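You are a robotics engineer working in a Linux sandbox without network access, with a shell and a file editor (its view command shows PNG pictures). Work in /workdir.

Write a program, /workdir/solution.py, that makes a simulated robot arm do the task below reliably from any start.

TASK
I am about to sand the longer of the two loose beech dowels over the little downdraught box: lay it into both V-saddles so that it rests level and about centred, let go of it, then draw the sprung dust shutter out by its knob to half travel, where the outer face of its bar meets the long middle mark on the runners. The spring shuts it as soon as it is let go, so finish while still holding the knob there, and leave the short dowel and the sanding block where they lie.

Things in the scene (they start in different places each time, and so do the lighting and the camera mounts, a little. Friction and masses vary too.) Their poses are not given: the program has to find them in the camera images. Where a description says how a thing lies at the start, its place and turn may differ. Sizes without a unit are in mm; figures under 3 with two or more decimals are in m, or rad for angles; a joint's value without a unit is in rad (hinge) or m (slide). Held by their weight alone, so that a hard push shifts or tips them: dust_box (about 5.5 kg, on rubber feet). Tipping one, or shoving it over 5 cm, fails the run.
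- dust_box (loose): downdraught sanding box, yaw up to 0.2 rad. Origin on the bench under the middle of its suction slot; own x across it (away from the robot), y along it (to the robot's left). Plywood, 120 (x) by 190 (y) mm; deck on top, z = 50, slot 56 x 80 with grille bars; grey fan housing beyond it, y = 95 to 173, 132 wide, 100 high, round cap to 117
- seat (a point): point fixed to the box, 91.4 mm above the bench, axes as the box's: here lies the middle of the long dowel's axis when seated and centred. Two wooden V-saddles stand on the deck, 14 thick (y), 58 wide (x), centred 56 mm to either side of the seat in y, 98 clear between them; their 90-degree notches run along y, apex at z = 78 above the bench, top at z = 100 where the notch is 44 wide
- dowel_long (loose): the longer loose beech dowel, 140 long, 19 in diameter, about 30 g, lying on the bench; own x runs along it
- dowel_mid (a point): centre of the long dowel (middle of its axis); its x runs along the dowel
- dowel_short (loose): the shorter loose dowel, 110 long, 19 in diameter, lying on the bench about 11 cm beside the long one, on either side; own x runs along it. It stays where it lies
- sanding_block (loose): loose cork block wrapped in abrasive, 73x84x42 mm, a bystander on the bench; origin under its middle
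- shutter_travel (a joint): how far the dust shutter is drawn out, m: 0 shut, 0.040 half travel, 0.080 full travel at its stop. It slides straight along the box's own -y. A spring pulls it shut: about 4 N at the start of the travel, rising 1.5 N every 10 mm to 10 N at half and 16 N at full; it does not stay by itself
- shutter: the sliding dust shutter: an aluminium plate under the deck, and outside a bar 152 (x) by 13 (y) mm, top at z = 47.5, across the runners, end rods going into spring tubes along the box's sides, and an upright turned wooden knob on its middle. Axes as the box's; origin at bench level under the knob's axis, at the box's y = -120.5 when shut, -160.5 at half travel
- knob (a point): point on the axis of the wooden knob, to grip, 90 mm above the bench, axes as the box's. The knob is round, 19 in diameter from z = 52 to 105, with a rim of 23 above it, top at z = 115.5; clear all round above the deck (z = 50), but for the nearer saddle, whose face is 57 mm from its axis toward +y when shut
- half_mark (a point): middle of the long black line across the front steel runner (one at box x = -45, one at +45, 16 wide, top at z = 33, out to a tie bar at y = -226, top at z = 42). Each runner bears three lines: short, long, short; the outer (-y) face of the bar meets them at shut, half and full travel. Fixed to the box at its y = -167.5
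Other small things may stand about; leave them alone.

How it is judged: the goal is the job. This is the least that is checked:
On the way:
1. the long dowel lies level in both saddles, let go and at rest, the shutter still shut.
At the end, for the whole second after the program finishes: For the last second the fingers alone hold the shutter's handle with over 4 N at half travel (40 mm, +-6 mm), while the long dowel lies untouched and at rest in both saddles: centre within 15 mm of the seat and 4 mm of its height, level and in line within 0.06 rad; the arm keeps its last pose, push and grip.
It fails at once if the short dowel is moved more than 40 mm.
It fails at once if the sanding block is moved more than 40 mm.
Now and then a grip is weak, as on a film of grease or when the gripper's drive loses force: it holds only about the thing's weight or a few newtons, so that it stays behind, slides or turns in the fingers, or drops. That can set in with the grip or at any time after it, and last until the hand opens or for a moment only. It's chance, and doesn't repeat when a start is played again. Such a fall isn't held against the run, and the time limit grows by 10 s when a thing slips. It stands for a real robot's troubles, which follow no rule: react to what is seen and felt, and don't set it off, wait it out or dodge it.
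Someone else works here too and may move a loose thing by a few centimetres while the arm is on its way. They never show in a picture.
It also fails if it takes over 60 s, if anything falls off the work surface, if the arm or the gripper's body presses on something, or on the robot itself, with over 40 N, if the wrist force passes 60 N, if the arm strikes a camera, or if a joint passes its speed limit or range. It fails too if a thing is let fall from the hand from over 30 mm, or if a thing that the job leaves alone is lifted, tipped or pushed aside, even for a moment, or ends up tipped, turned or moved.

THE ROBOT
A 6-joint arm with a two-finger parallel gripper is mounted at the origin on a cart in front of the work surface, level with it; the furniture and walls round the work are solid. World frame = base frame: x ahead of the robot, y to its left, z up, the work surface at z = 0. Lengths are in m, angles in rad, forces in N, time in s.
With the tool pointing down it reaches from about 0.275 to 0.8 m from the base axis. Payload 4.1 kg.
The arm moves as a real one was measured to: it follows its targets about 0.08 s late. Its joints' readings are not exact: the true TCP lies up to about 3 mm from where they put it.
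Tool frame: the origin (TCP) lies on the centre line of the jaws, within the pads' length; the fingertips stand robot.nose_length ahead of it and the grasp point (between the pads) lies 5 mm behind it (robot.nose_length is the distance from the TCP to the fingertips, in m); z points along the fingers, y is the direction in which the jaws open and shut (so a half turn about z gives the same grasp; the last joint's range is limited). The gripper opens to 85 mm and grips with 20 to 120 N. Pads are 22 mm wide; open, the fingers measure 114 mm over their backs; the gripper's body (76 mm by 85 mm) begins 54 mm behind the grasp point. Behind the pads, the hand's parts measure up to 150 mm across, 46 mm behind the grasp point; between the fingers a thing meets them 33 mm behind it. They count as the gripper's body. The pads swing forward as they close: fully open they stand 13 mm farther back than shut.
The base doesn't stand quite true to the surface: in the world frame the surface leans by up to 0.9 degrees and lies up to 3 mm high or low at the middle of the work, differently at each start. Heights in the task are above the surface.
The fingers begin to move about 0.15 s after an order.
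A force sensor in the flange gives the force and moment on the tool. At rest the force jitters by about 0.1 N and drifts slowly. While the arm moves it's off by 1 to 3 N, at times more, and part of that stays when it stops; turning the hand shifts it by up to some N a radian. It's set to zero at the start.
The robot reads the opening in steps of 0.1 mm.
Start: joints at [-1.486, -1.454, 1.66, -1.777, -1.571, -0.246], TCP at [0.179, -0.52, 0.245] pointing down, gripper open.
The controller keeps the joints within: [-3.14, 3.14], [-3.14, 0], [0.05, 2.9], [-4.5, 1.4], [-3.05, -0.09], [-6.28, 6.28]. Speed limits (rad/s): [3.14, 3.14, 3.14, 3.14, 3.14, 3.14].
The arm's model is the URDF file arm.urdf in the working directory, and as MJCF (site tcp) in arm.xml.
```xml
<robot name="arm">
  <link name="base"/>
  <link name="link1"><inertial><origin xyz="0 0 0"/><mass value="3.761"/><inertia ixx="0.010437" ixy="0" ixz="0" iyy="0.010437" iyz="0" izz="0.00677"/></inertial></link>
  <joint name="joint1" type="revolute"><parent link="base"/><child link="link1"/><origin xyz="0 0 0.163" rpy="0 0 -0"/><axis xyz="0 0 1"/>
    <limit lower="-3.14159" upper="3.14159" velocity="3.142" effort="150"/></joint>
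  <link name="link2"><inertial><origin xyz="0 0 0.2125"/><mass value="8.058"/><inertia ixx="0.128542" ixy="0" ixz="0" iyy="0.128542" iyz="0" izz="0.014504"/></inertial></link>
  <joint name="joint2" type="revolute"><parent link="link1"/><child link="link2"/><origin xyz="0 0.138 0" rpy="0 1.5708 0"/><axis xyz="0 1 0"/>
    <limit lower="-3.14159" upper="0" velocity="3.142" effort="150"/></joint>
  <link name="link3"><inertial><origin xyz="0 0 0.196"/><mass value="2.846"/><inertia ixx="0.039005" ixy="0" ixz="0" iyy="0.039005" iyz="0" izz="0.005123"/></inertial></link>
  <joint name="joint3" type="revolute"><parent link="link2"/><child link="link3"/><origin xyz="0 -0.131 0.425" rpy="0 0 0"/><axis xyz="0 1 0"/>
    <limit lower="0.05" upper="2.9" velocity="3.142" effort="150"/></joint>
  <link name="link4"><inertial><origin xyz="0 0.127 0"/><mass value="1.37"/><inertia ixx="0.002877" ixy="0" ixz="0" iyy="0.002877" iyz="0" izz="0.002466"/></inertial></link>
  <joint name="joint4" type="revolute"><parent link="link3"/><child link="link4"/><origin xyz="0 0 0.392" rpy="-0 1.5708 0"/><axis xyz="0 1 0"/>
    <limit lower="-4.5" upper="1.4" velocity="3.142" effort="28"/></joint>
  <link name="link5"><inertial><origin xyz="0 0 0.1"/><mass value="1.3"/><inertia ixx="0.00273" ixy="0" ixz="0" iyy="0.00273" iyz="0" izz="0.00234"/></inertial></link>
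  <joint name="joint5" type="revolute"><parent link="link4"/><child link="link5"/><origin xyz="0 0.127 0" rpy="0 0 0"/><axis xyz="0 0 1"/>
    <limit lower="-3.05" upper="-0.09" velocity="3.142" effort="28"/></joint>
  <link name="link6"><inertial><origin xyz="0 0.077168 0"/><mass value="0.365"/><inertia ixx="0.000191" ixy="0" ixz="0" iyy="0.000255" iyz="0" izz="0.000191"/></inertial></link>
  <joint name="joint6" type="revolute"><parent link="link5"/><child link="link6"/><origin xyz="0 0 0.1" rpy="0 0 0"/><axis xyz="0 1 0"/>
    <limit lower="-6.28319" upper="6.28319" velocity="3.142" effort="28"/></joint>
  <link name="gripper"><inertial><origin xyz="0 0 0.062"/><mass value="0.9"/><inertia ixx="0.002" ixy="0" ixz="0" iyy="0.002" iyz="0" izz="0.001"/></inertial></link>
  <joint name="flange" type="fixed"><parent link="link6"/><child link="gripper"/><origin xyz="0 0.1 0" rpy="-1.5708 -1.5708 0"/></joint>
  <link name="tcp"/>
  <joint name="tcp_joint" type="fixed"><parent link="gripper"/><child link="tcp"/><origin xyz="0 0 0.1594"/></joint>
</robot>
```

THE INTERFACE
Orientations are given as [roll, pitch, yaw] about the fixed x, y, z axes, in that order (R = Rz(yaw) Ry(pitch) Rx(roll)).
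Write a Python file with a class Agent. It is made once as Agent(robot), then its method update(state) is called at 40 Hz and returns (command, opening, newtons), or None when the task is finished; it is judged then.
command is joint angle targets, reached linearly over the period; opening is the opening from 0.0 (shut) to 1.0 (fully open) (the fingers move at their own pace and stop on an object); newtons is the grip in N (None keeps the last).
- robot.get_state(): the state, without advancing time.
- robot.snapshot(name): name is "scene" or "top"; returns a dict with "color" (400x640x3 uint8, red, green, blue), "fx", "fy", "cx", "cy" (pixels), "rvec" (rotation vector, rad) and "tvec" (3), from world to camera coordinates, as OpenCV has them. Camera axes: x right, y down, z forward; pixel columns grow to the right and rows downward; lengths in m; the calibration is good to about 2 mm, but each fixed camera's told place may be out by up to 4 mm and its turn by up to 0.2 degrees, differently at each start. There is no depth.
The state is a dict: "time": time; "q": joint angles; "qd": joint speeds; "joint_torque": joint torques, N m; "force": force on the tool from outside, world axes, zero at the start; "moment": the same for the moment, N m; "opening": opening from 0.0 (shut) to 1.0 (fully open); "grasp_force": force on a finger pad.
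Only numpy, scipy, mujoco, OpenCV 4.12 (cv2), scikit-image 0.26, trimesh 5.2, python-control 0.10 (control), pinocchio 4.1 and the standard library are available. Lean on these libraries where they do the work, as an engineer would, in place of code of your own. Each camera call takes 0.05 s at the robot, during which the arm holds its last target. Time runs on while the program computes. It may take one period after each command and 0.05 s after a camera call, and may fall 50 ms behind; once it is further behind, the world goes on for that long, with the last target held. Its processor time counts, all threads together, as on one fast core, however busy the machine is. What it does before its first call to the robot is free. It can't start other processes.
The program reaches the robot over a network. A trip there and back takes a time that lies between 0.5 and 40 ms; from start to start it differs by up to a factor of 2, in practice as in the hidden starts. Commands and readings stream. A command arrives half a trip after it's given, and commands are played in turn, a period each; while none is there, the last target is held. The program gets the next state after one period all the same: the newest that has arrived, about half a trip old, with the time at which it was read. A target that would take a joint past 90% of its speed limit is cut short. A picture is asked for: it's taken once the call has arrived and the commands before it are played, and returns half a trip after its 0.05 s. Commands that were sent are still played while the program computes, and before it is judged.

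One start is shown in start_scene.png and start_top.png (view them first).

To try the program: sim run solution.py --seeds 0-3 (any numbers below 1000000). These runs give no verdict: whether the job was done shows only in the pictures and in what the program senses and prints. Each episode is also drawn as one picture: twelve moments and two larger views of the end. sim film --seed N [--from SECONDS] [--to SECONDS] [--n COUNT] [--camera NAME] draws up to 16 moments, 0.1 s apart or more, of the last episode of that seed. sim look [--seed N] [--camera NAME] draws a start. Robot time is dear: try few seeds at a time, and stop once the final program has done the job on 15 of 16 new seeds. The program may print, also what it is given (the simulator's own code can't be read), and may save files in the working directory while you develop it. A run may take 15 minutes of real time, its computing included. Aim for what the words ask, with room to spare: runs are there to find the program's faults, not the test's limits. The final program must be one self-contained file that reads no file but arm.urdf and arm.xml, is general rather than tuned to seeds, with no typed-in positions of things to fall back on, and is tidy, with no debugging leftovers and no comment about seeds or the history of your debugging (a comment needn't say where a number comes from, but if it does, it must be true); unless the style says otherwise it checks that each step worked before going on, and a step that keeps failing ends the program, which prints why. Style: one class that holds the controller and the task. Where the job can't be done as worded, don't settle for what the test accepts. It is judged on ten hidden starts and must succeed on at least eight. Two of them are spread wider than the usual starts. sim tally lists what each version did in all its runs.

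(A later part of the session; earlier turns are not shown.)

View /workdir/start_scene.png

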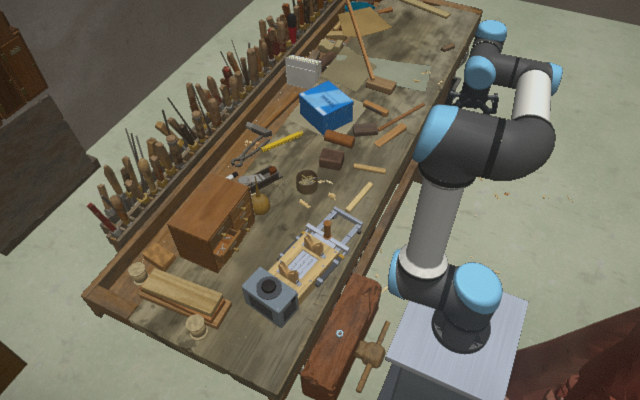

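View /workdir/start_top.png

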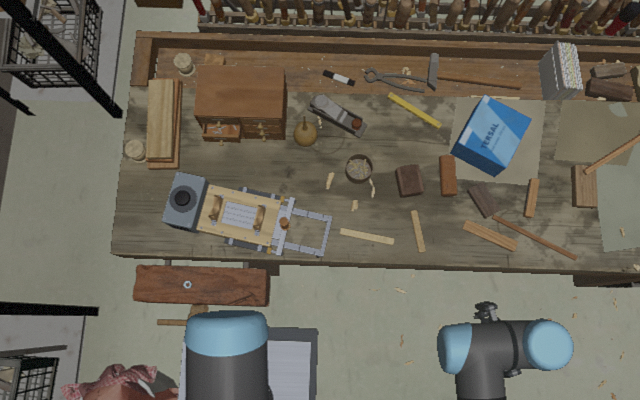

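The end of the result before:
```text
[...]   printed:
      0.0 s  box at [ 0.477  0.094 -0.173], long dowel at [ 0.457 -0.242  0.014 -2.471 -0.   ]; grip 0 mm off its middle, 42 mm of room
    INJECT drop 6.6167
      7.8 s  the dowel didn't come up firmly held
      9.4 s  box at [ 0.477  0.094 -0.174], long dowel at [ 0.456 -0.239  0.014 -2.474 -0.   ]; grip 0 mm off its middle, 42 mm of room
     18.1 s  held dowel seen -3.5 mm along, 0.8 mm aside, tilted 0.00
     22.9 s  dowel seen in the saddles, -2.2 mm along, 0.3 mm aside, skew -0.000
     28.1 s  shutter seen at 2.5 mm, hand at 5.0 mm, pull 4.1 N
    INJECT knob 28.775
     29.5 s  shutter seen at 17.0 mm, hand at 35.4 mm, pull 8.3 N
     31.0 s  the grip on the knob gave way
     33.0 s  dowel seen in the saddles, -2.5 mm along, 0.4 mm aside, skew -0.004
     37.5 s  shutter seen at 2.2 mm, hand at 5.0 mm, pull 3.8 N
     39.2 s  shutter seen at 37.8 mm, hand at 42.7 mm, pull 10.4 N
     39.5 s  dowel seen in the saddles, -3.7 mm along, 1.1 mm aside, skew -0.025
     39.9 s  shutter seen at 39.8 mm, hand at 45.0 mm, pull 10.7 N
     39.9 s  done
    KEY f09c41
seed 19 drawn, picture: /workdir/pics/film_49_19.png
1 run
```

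```bash
cd /workdir; sim film --seed 14 --from 7.7 --to 10 --n 12 --camera scene; cat solution.py
```

View /workdir/pics/film_47_14.png

```text
picture: /workdir/pics/part_0_14.png
"""Lay the long dowel into the saddles of the dust box, then hold the shutter at half travel.

Things are found by fitting their known outlines to the two camera pictures; heights are
found by touch. The task is a generator that yields once per control period.

A box pose is (x, y, yaw). A dowel pose and a hand pose are (x, y, z, yaw, pitch), the angles
giving the direction of the dowel's axis or of the tool's x axis. Units are m, rad, N and s.
"""
import cv2
import mujoco
import numpy as np
from scipy.optimize import minimize
from scipy.spatial.transform import Rotation

MM = 0.001
PERIOD = 0.025
UP = np.array([0.0, 0.0, 1.0])
CAMERAS = ("top", "scene")
ATTEMPTS = 4

LONG, SHORT, RADIUS = 0.140, 0.110, 0.0095
SEAT_Z = 0.0914
KNOB_Y, KNOB_Z, KNOB_TOP = -0.1205, 0.090, 0.1155
HALF_TRAVEL = 0.040

FULL_GAP, RELEASE_GAP = 0.085, 0.038
KNOB_GAP = 0.044          # narrow enough for a finger to pass the seated dowel's end
GRIP_FORCE = 50.0
MAX_HAND_TILT = 0.5
GRASP_DEPTH = 0.005       # grasp point behind the TCP
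CARRY_Z = 0.155           # TCP height at which fingers and dowel clear the knob
CREEP_HEIGHT = 0.020      # from this far above its place, the dowel is lowered by feel
KNOB_LEAD = 0.005         # outward of the knob, so that gripping opens the shutter rather than shoves the box
MAX_OFF_CENTRE = 0.026    # of the grip on the dowel, for the fingers to fit between the saddles

# The part of the bench that is searched: far left corner and extent.
PLAN_X, PLAN_Y, PLAN_DEPTH, PLAN_WIDTH = 0.82, 0.50, 0.56, 1.20

# Colours are relative to the bench's median colour, which takes the lighting out.
STEEL, GREY = (1.5, 1.7, 2.2), (0.9, 1.0, 1.4)
PLYWOOD, BEECH = (1.8, 1.7, 1.4), (1.6, 1.55, 1.45)

# Parts of the box in mm: x from, x to, y from, y to, top, colour in the search template.
BOX_PARTS = (
    (-60, 60, -95, 95, 50, PLYWOOD),      # deck
    (-28, 28, -40, 40, 50, STEEL),        # slot
    (-53, 53, -114, -95, 40, STEEL),      # shutter plate
    (-76, 76, -127, -114, 48, STEEL),     # shutter bar
    (-53, -37, -226, -127, 33, STEEL),    # runners
    (37, 53, -226, -127, 33, STEEL),
    (-53, 53, -231, -221, 42, STEEL),     # tie bar
    (-66, 66, 95, 173, 117, GREY),        # fan housing
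    (-76, 76, -100, 22, 48, None),        # spring tubes
    (-29, 29, 49, 63, 100, None),         # saddles
    (-29, 29, -63, -49, 100, None),
    (-12, 12, -132, -109, 116, None),     # knob
)


class Agent:
    """Controller, perception and task."""

    def __init__(self, robot):
        cv2.setNumThreads(1)
        self.robot = robot
        self.model = mujoco.MjModel.from_xml_path("arm.xml")
        self.data = mujoco.MjData(self.model)
        self.box_edges, self.bar_edges = self.outline_box()
        self.camera_shift = {name: np.zeros(2) for name in CAMERAS}
        self.empty_views = {}           # pictures without a dowel on the box,
        self.empty_box = None           # the box's pose in them
        self.empty_dowel = None         # and the long dowel's
        self.box = None
        self.spare_place = None         # free place on the bench, for changing the grip on the dowel
        self.bias = np.zeros(3)         # where the arm finds a thing less where the cameras see it
        self.in_hand = np.zeros(3)      # the held dowel: middle along from the grip, axis ahead of the TCP, tilt

        self.state = robot.get_state()
        self.q = np.array(self.state["q"])
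        position, rotation = self.forward(self.q)
        self.pose = np.r_[position, np.arctan2(rotation[1, 0], rotation[0, 0]), 0.0]
        self.park = position            # out of both cameras' way
        self.gap = FULL_GAP
        self.steps = self.task()

    def update(self, state):
        self.state = state
        try:
            next(self.steps)
        except StopIteration:
            return None
        except RuntimeError as error:
            self.say(f"giving up: {error}")
            return None
        return self.q.copy(), self.gap / FULL_GAP, GRIP_FORCE

    def say(self, text):
        print(f"{self.state['time']:5.1f} s  {text}")

    # ------------------------------------------------------------------ task

    def task(self):
        """Look, then do what is still to be done. A step returns None, or what went wrong."""
        troubles = []
        for _ in range(2 * ATTEMPTS):
            views = yield from self.survey()
            if self.seated(views):
                trouble = yield from self.draw_shutter()
                if not trouble:
                    self.say("done")
                    return
            else:
                trouble = (yield from self.pick(views)) or (yield from self.place())
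            if trouble:
                self.say(trouble)
                troubles.append(trouble)
                if troubles.count(trouble) == ATTEMPTS:
                    raise RuntimeError(f"{trouble}, {ATTEMPTS} times over")
        raise RuntimeError("too many attempts, for the reasons above")

    def survey(self):
        """Get out of the cameras' way, take both pictures and locate the box."""
        if self.box is not None:
            yield from self.move(np.r_[self.pose[:2], max(self.pose[2], CARRY_Z), self.pose[3:]], 0.3)
            yield from self.move(np.r_[self.park, self.pose[3], 0])
        views = [self.look(name) for name in CAMERAS]
        self.locate_box(views)
        if not self.empty_views:
            self.note_empty(views, None)
        return views

    def pick(self, views):
        """Find the long dowel, wherever it lies, and take it up near its middle."""
        dowel, short = self.dowels_on_bench(views)
        on_bench = dowel is not None
        if on_bench:
            self.note_empty(views, dowel)
        else:
            dowel = self.fallen_dowel(views)
        if dowel is None:
            yield from self.wait(0.5)   # it may still be rolling
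            return "the long dowel can't be made out in the pictures"
        dowel = self.facing(dowel, self.seat()[3])
        obstacles = self.obstacles(views, short)
        offset, gap, room = self.choose_grip(dowel, obstacles, on_bench)
        self.say(f"box at {self.box.round(3)}, long dowel at {dowel.round(3)}; "
                 f"grip {offset / MM:.0f} mm off its middle, {room / MM:.0f} mm of room")
        if room < -3 * MM or abs(dowel[4]) > 0.7:
            yield from self.wait(0.5)
            return "the fingers can't get at the long dowel as it lies"
        self.spare_place = self.free_place(dowel if on_bench else short, obstacles)

        hand = self.moved(dowel, self.tool_axes(dowel) @ (offset, 0, -self.robot.nose_length) + self.bias)
        if on_bench:
            hand[2] = RADIUS + self.robot.nose_length
        self.gap = gap
        trouble = (yield from self.approach(hand, dowel, views[1])) or (yield from self.take(offset, on_bench))
        if not trouble and abs(offset) > MAX_OFF_CENTRE:
            yield from self.lay_down(self.spare_place)
            return "the dowel had to be moved to where its middle can be gripped"
        return trouble

    def approach(self, hand, dowel, before):
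        """Bring the fingertips down to the dowel's axis, unless things have moved since the survey."""
        back = -self.tool_axes(hand)[:, 2]
        above = self.moved(hand, 0.04 * back)
        hover = np.r_[above[:2], max(above[2], CARRY_Z), above[3:]]
        yield from self.move(hover)
        moved, hidden = self.changes(before, self.look("scene"), dowel)
        if hidden and not moved:   # swing the elbow out of the camera's way
            yield from self.move(np.r_[self.turn(-0.25) @ hover[:3], hover[3:]])
            moved, _ = self.changes(before, self.look("scene"), dowel)
            yield from self.move(hover)
        if moved:
            return "something has been moved"
        if (yield from self.lower(above, 0.25)):
            if self.changes(before, self.look("scene"), dowel)[0]:
                return "something has been moved"
            if (yield from self.lower(self.moved(hand, 3 * MM * back), 0.08)):
                return None
        return "the hand met something on its way to the dowel"

    def take(self, offset, on_bench):
        """Feel for what the dowel lies on, close the fingers just above that, and lift."""
        ahead, gap = self.tool_axes(self.pose)[:, 2], self.gap
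        touched = yield from self.touch(ahead, 0.026 if on_bench else 0.020, 3.5)
        yield from self.move(self.moved(self.pose, -3.5 * MM * ahead))   # the pads swing forward as they close
        self.in_hand = np.array([-offset, self.robot.nose_length - (0.008 if touched else 0.0135), 0.0])
        yield from self.set_fingers(0.0)
        gripped_at = self.pose
        if self.holding(5.0):
            yield from self.move(self.moved(gripped_at, 0.055 * UP), 0.2)
            yield from self.wait(0.15)
            if self.holding(5.0):
                return None
            if self.holding():   # but weakly: put it back rather than carry it
                yield from self.lower(self.moved(gripped_at, CREEP_HEIGHT * UP), 0.1)
                yield from self.touch(-UP, CREEP_HEIGHT, 5.0)
        yield from self.set_fingers(gap)
        return "the dowel didn't come up firmly held"

    def place(self):
        """Carry the dowel over the saddles, sight it and the box again, and lay it in."""
        # Carried end on, a dowel that drops has no sideways speed to roll away with.
        over = self.hand_for(self.seat())
        x, y = (self.pose - over)[:2]
        heading = np.clip(np.arctan2(y, x), over[3] - 0.3, over[3] + 0.3)
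        yield from self.raise_and_turn(heading)
        yield from self.move(np.r_[over[:2], CARRY_Z, heading, 0])
        yield from self.move(np.r_[over[:2], over[2] + 0.04, over[3:]])
        yield from self.wait(0.15)
        if not self.holding():
            return "the dowel dropped on the way"
        view = self.look("scene")
        self.track_box(view)
        slide, aside, tilt = self.sight_in_hand(view)
        self.say(f"held dowel seen {slide / MM:.1f} mm along, {aside / MM:.1f} mm aside, tilted {tilt:.2f}")
        self.in_hand += (slide, 0, tilt)
        if not tilt:
            self.bias = -aside * self.tool_axes(self.pose)[:, 1]
        if abs(self.in_hand[0]) > MAX_OFF_CENTRE + 6 * MM or abs(tilt) > MAX_HAND_TILT:
            yield from self.lay_down(self.spare_place)
            return "the dowel slid or turned in the fingers"
        return (yield from self.lay_down(self.seat()))

    def raise_and_turn(self, yaw):
        """Raise the held dowel to carrying height; near the box, turn it only once it is up."""
        if np.linalg.norm(self.pose[:2] - self.box[:2]) < 0.27:
            yield from self.move(np.r_[self.pose[:2], CARRY_Z, self.pose[3], 0], 0.3)
        yield from self.move(np.r_[self.pose[:2], CARRY_Z, yaw, 0], 0.3)

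    def lay_down(self, dowel):
        """Lower the held dowel to a level pose until it rests, and let go."""
        target = self.hand_for(dowel)
        droop = abs(np.sin(self.in_hand[2] + target[4])) * (LONG / 2 + abs(self.in_hand[0]))
        height = min(CREEP_HEIGHT + droop, CARRY_Z - target[2])
        if np.linalg.norm((target - self.pose)[[0, 1, 3, 4]]) > 0.015:
            yield from self.raise_and_turn(target[3])
            yield from self.move(np.r_[target[:2], CARRY_Z, target[3:]], 0.45)
        if (yield from self.lower(self.moved(target, height * UP), 0.2)):
            yield from self.touch(-UP, height + 0.012, 5.0)
        trouble = None if self.holding() else "the dowel dropped while being lowered"
        yield from self.set_fingers(RELEASE_GAP)
        return trouble

    def draw_shutter(self):
        """Grip the knob, with the jaws shutting along the travel, and draw it to the middle mark."""
        def at_knob(z):
            return np.r_[self.on_box((0, KNOB_Y - KNOB_LEAD, z)) + self.bias, self.box[2], 0]

        def slipping():
            return not self.holding(15.0)

        self.gap = 0.058
        yield from self.move(at_knob(CARRY_Z))
        view = self.look("scene")
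        if self.track_box(view):
            yield from self.move(at_knob(CARRY_Z))
        shut = self.bar_position(view)
        if not (yield from self.lower(at_knob(KNOB_TOP + 0.008), 0.12)):
            return "the hand met something on its way to the knob"
        zero = yield from self.force_at_rest()
        yield from self.set_fingers(KNOB_GAP)
        start = at_knob(KNOB_Z - GRASP_DEPTH)
        if not (yield from self.lower(start, 0.1)):
            return "the hand met something on its way to the knob"
        yield from self.set_fingers(0.0)

        outward = -self.turn(self.box[2])[:, 1]
        trouble = "the shutter doesn't follow the hand"
        for _ in range(ATTEMPTS + 1):
            view = self.look("scene")
            travel = self.bar_position(view) - shut
            drawn = (self.pose - start)[:3] @ outward + KNOB_LEAD
            there = abs(travel - HALF_TRAVEL) < 1.5 * MM
            if there and not self.seated([view], slack=4 * MM):
                trouble = "the dowel has left its seat"
                break
            pull = (zero - (yield from self.force_at_rest())) @ outward
            self.say(f"shutter seen at {travel / MM:.1f} mm, hand at {drawn / MM:.1f} mm, pull {pull:.1f} N")
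            if slipping():
                trouble = "the grip on the knob gave way"
                break
            if abs(travel - drawn) > 0.014:
                break
            if there and pull > 5.0:
                return None
            yield from self.move(self.moved(self.pose, (HALF_TRAVEL - travel) * outward), 0.06, slipping)
            yield from self.wait(0.2)

        if self.state["opening"] * FULL_GAP > RADIUS:   # the knob is still between the fingers: ease it back
            yield from self.move(start, 0.06)
            yield from self.set_fingers(KNOB_GAP)
        return trouble

    # ------------------------------------------------------------------ controller

    def command(self, pose):
        """Set the joint targets for a hand pose near the last one."""
        goal, q = self.tool_axes(pose), self.q.copy()
        jacobian = np.zeros((6, 6))
        for _ in range(10):
            position, rotation = self.forward(q)
            error = np.r_[pose[:3] - position, Rotation.from_matrix(goal @ rotation.T).as_rotvec()]
            if np.linalg.norm(error) < 1e-5:
                break
            mujoco.mj_comPos(self.model, self.data)
            mujoco.mj_jacSite(self.model, self.data, jacobian[:3], jacobian[3:], self.model.site("tcp").id)
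            q += np.linalg.solve(jacobian, error)
        low, high = self.model.jnt_range.T
        if np.linalg.norm(error) > 1e-3 or (q < low).any() or (q > high).any():
            raise RuntimeError(f"the hand can't reach {pose.round(3)}")
        self.q, self.pose = q, pose

    def move(self, goal, speed=0.7, stop=None):
< truncated lines 317-528 >
...+ out, -rim - out]])

    @staticmethod
    def outline_score(edge):
        """Sum up the contrasts round an outline, to at most 1; the fainter tip counts extra."""
        tip = min(edge[0, :3].mean() + edge[1, 21:24].mean(), edge[1, :3].mean() + edge[0, 21:24].mean())
        return 0.5 * edge[:, :24].mean() + 0.3 * edge[:, 24:].mean() + 0.1 * tip

    def colour_score(self, view, dowel, length=LONG):
        """How well a dowel's outline parts beech colour from its surroundings."""
        outline = self.outline_dowel(view, dowel, length)
        spine = self.sample(view, (outline[0, 0, :24] + outline[0, 1, 23::-1]) / 2)
        wooden = self.beech(spine)
        if wooden.sum() < 4:
            return 0.0
        inside, outside = self.colour_distance(self.sample(view, outline), np.median(spine[wooden > 0.1], axis=0))
        weight = [np.r_[row, np.full(4, row[-2])] for row in (wooden, wooden[::-1])]
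        return self.outline_score(np.tanh((outside - inside) / 0.2) * weight)

    def silhouette_score(self, view, dowel, length=LONG):
        """How well a dowel's outline fits what has appeared since the box was seen empty."""
        if "new" not in view:
            view["new"] = self.new_wood(view)
        inside, outside = self.sample(view, self.outline_dowel(view, dowel, length), "new")
        return self.outline_score(inside - outside)

    def new_wood(self, view):
        """The share of each pixel covered by wood that wasn't there when the box was seen empty."""
        def deck_to_picture(box):
            return view["P"] @ np.r_[np.c_[self.turn(box[2])[:, :2], (*box[:2], 0.05)], [(0, 0, 1)]]

        image, empty = view["sharp"], self.empty_views[view["name"]]["sharp"]
        motion = deck_to_picture(self.box) @ np.linalg.inv(deck_to_picture(self.empty_box))
        cover = 1.0
        for old in (empty, cv2.warpPerspective(empty, motion, empty.shape[1::-1])):
            contrast = np.clip(np.linalg.norm(old - np.float32(BEECH), axis=2) / 2, 0.1, 0.3)
            cover = np.minimum(cover, (np.linalg.norm(image - old, axis=2) - 0.05) / contrast)
        if self.empty_dowel is not None:   # the place it has left has changed too
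            ends = self.empty_dowel[:3] + np.outer((-LONG / 2, LONG / 2), self.axis(self.empty_dowel))
            cv2.line(cover, *self.project(view, ends).round().astype(np.int32), 0, 13)
        black = cv2.dilate((image[..., 0] < 0.65).astype(np.uint8) * (cover > 0.3), np.ones((3, 3), np.uint8))
        warm = image[..., 0] > 0.88 * image[..., 2]
        return cv2.GaussianBlur(np.maximum(cover, 0) * (warm & (black == 0)), (0, 0), 0.8)

    @staticmethod
    def colour_distance(a, b):
        """Distance in which hue counts for more than shading."""
        difference = np.log(a + 0.2) - np.log(b + 0.2)
        shade = difference.mean(axis=-1, keepdims=True)
        return np.linalg.norm(3 * (difference - shade) + shade, axis=-1)

    @staticmethod
    def beech(colour):
        """1 for a colour that may be beech, falling to 0 for others."""
        red, green, blue = np.moveaxis(colour, -1, 0) + 1e-3
        margins = [(red - 1.0) / 0.15, (red / blue - 0.90) / 0.07, (1.7 - red / blue) / 0.2,
                   (1.25 - red / green) / 0.08]
        return np.clip(np.min(margins, axis=0), 0, 1)

    @staticmethod
    def ridges(plan, cell, count):
        """Level dowel poses on the bench for the strongest dowel-wide stripes in a plan."""
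        x, y = np.mgrid[-22:23, -22:23] * -cell
        yaws = np.linspace(0, np.pi, 30, endpoint=False)
        responses = []
        for yaw in yaws:
            along, across = x * np.cos(yaw) + y * np.sin(yaw), y * np.cos(yaw) - x * np.sin(yaw)
            bands = [np.clip((width - abs(across - offset)) / cell + 0.5, 0, 1) * (abs(along) < SHORT / 2)
                     for offset, width in ((0, 6 * MM), (15 * MM, 3 * MM), (-15 * MM, 3 * MM))]
            middle, *flanks = [band / band.sum() for band in bands]
            responses.append(np.minimum(*[cv2.filter2D(plan, -1, middle - flank) for flank in flanks]))
        strength, direction = np.max(responses, axis=0), yaws[np.argmax(responses, axis=0)]
        poses = []
        for _ in range(count):
            col, row = cv2.minMaxLoc(strength)[3]
            yaw = direction[row, col]
            poses.append(np.array([PLAN_X - row * cell, PLAN_Y - col * cell, RADIUS, yaw, 0]))
            reach = np.array([np.sin(yaw), np.cos(yaw)]) * LONG / 2 / cell
            cv2.line(strength, np.int32((col, row) - reach), np.int32((col, row) + reach), 0, 9)
        return poses

    def fit_dowel(self, views, guess, length=LONG, on_bench=True):
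        """Fit a dowel near a guess: level and by colour on the bench, by silhouette elsewhere."""
        measure = self.colour_score if on_bench else self.silhouette_score

        def score(dowel):
            return sum(measure(view, dowel, length) for view in views) / len(views)

        guess = max((self.moved(guess, s * MM * self.axis(guess)) for s in range(-36, 37, 3)), key=score)
        steps = np.diag([3 * MM, 3 * MM, 3 * MM, 0.04, 0.06])
        return self.climb(score, guess, steps[:4] if on_bench else steps)

    def dowels_on_bench(self, views):
        """The long dowel (None unless it is seen lying on the bench) and the short one."""
        cell = 3 * MM
        plan = np.minimum(*[self.plan(view, np.clip(view["image"][..., 0] - 0.9, 0, 0.6) * self.beech(view["image"]),
                                      RADIUS, cell) for view in views])
        deck = self.on_box(np.array([[-70, -130, 0], [85, -130, 0], [85, 170, 0], [-70, 170, 0]]) * MM)
        cv2.fillConvexPoly(plan, np.int32(((PLAN_Y, PLAN_X) - deck[:, 1::-1]) / cell), 0)
        guesses = self.ridges(plan, cell, 6)
        long, score = max((self.fit_dowel(views, guess) for guess in guesses), key=lambda fit: fit[1])
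        fits = [self.fit_dowel(views, guess, SHORT) for guess in guesses]
        short, _ = max((fit for fit in fits if np.linalg.norm(fit[0][:2] - long[:2]) > 0.03), key=lambda fit: fit[1])
        return (long if score > 0.72 and long[2] < 0.034 else None), short

    def fallen_dowel(self, views):
        """The long dowel at any height and tilt, as after a fall onto the box, or None."""
        top, cell = views[0], 3 * MM
        fits = [self.fit_dowel(views, self.seat(), on_bench=False)]
        plan = self.plan(top, top["new"], RADIUS, cell)
        for stripe in self.ridges(plan, cell, 3):
            # Raise both ends of the stripe along the top camera's rays until the other camera agrees.
            ends = [stripe[:3] + side * LONG / 2 * self.axis(stripe) for side in (-1, 1)]
            guesses = []
            for rises in np.mgrid[0:0.111:0.01, 0:0.111:0.01].reshape(2, -1).T:
                a, b = [end + (top["eye"] - end) * rise / top["eye"][2] for end, rise in zip(ends, rises)]
                x, y, z = self.unit(b - a)
                guesses.append(np.r_[(a + b) / 2, np.arctan2(y, x), np.arcsin(z)])
            guesses.sort(key=lambda guess: self.silhouette_score(views[1], guess))
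            fits += [self.fit_dowel(views, guess, on_bench=False) for guess in guesses[-2:]]
        dowel, score = max(fits, key=lambda fit: fit[1])
        is_long = score > 0.5 and score > self.fit_dowel(views, dowel, SHORT, on_bench=False)[1] - 0.05
        return dowel if is_long else None

    def seated(self, views, slack=0.0):
        """Whether the long dowel is seen centred and in line at the height of both notches."""
        seat = self.seat()
        dowel, _ = self.climb(lambda pose: sum(self.silhouette_score(view, pose) for view in views),
                              seat, np.diag([3 * MM, 3 * MM, 0, 0.03, 0])[[0, 1, 3]])
        if min(self.silhouette_score(view, dowel) for view in views) < 0.35:
            return False
        aside, along, _ = (dowel - seat)[:3] @ self.turn(self.box[2])
        skew = dowel[3] - seat[3]
        self.say(f"dowel seen in the saddles, {along / MM:.1f} mm along, {aside / MM:.1f} mm aside, skew {skew:.3f}")
        return abs(along) < 7 * MM + slack and abs(aside) < 4 * MM + slack and abs(skew) < 0.06

    def sight_in_hand(self, view):
        """How far along, aside and tilted the held dowel is seen from where it should be."""
        tool = self.tool_axes(self.pose)
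        along, ahead, _ = self.in_hand

        def score(error):
            slide, aside, tilt = error
            gripped = np.r_[self.pose[:3] + tool @ (0, aside, ahead), self.pose[3], tilt]
            dowel = self.moved(gripped, (along + slide) * self.axis(gripped))
            return self.silhouette_score(view, dowel) - abs(slide) - 0.05 * abs(tilt)

        guesses = np.mgrid[-0.04:0.041:0.02, -0.008:0.009:0.004, -1.4:1.41:0.1].reshape(3, -1).T
        steps = np.diag([3 * MM, 2 * MM, 0.05])
        fits = []
        for _, aside, tilt in sorted(guesses, key=score)[-3:]:
            guess = max(((slide * MM, aside, tilt) for slide in range(-45, 46, 3)), key=score)
            fits.append(self.climb(score, np.array(guess), steps))
        error, best = max(fits, key=lambda fit: fit[1])
        guess = max(np.mgrid[-0.045:0.046:0.003, -0.008:0.009:0.004, 0:1].reshape(3, -1).T, key=score)
        level, level_best = self.climb(score, guess, steps[:2])
        if level_best > best - 0.04 or abs(error[2]) < 0.15:   # a small tilt can't be told from none
            error = level
        return error if best > 0.15 and abs(error[1]) < 0.012 else np.zeros(3)

    def changes(self, before, after, dowel):
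        """Whether a thing near the dowel has moved, and whether the arm hides most of the dowel."""
        around = dowel[:3] + np.mgrid[-100:101:3, -66:67:3, 0:1].T[0] * MM @ self.turn(dowel[3]).T
        old, new = self.sample(before, around), self.sample(after, around)
        changed = (self.colour_distance(old, new) > 0.3).astype(np.uint8)
        arm = changed & ((new[..., 0] < 0.92 * new[..., 2]) | (new[..., 0] < 0.5))   # blue, grey or black
        arm = cv2.dilate(arm, np.ones((7, 7), np.uint8))
        things = cv2.erode(changed & (arm == 0), np.ones((2, 2), np.uint8))
        return things.sum() > 15, arm[len(arm) // 2, 10:-10].mean() > 0.5

    def obstacles(self, views, short):
        """Points (x, y, top) of the box, the short dowel and the brown things on the bench."""
        cell, top = 3 * MM, 0.042
        points = [self.on_box(np.mgrid[x0:x1 + 1:4, y0:y1 + 1:4, z:z + 1].reshape(3, -1).T * MM)
                  for x0, x1, y0, y1, z, _ in BOX_PARTS]
        body = np.mgrid[-55:56:5, -9:10:6, 19:20].reshape(3, -1).T * MM
        points.append(body @ self.turn(short[3]).T + (*short[:2], 0))
        brown = True
        for view in views:
            red, green, _ = np.moveaxis(self.plan(view, view["image"], 0.036, cell), 2, 0)
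            brown &= red > green * np.interp(green, [0.55, 0.7, 0.85, 0.9], [0.98, 1.07, 1.12, 1.3])
        brown = cv2.morphologyEx(brown.astype(np.uint8), cv2.MORPH_CLOSE, np.ones((3, 3), np.uint8))
        _, labels, stats, _ = cv2.connectedComponentsWithStats(brown)
        rows, cols = np.nonzero(brown & (stats[labels, cv2.CC_STAT_AREA] > 12))
        points.append(np.c_[PLAN_X - rows * cell, PLAN_Y - cols * cell, np.full(len(rows), top)])
        return np.vstack(points)

    def choose_grip(self, dowel, obstacles, on_bench):
        """Offset along the dowel and opening that leave the fingers room, and that room."""
        along, across, _ = ((obstacles - dowel[:3]) @ self.turn(dowel[3])).T
        options = []
        for offset in np.arange(-55, 56, 5) * MM:
            tip = 0.0 if on_bench else dowel[2] + offset * np.sin(dowel[4]) - RADIUS
            height = obstacles[:, 2] - tip
            near = height > 8 * MM
            for gap in (0.044, 0.038, 0.032):
                back = gap / 2 + np.interp(height[near], [0, 0.025, 0.048], [0.012, 0.0145, 0.033])
                room = np.maximum(abs(across[near]) - back,
                                  abs(along[near] - offset * np.cos(dowel[4])) - 0.014).min()
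                merit = (min(room, 8 * MM) - 0.05 * abs(offset) + 0.2 * gap
                         - 3 * MM * (abs(offset) > MAX_OFF_CENTRE))
                options.append((merit, offset, gap, room))
        return max(options)[1:]

    def free_place(self, near, obstacles):
        """A dowel pose on the bench, in line with the box, with room to grip the dowel's middle."""
        obstacles = obstacles[::3]
        options = []
        for x, y, yaw in np.mgrid[-0.06:0.061:0.02, -0.14:0.141:0.02, -2.4:-0.3:0.4].reshape(3, -1).T:
            pose = np.array([self.box[0] + x, near[1] + y, RADIUS, yaw, 0])
            along, across, _ = np.abs((obstacles - pose[:3]) @ self.turn(yaw)).T
            room = min(np.maximum(along - LONG / 2, across - 0.035).min(), np.maximum(along - 0.014, across - 0.05).min())
            options.append((min(room, 0.015) - 0.05 * np.linalg.norm((pose - near)[:2]), pose))
        return max(options, key=lambda option: option[0])[1]

    # ------------------------------------------------------------------ geometry

    @staticmethod
    def unit(vector):
        return vector / (np.linalg.norm(vector) + 1e-12)

    @staticmethod
    def turn(yaw):
        c, s = np.cos(yaw), np.sin(yaw)
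        return np.array([[c, -s, 0], [s, c, 0], [0, 0, 1]])

    @staticmethod
    def axis(pose):
        yaw, pitch = pose[3:]
        return np.array([np.cos(yaw) * np.cos(pitch), np.sin(yaw) * np.cos(pitch), np.sin(pitch)])

    @staticmethod
    def moved(pose, shift):
        return np.r_[pose[:3] + shift, pose[3:]]

    @staticmethod
    def facing(dowel, yaw):
        """The same dowel, with its axis pointing to the end that is nearer to yaw."""
        flips = round((yaw - dowel[3]) / np.pi)
        return np.r_[dowel[:3], dowel[3] + flips * np.pi, dowel[4] * (-1) ** flips]

    def tool_axes(self, pose):
        x, y = self.axis(pose), np.array([np.sin(pose[3]), -np.cos(pose[3]), 0])
        return np.c_[x, y, np.cross(x, y)]

    def on_box(self, points, box=None):
        """World coordinates of points given in the box's frame."""
        x, y, yaw = self.box if box is None else box
        return np.asarray(points) @ self.turn(yaw).T + (x, y, 0)

    def seat(self):
        """Pose of the dowel when it lies centred in the saddles."""
        return np.r_[self.on_box((0, 0, SEAT_Z)), self.box[2] - np.pi / 2, 0]

    def hand_for(self, dowel):
        """The hand pose that brings the held dowel to a level pose."""
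        along, ahead, tilt = self.in_hand
        hand = np.r_[dowel[:4], np.clip(-tilt, -MAX_HAND_TILT, MAX_HAND_TILT)]
        return self.moved(hand, self.bias - along * self.axis(dowel) - ahead * self.tool_axes(hand)[:, 2])

    def forward(self, q):
        self.data.qpos[:] = q
        mujoco.mj_kinematics(self.model, self.data)
        tcp = self.data.site("tcp")
        return tcp.xpos.copy(), tcp.xmat.reshape(3, 3).copy()
```

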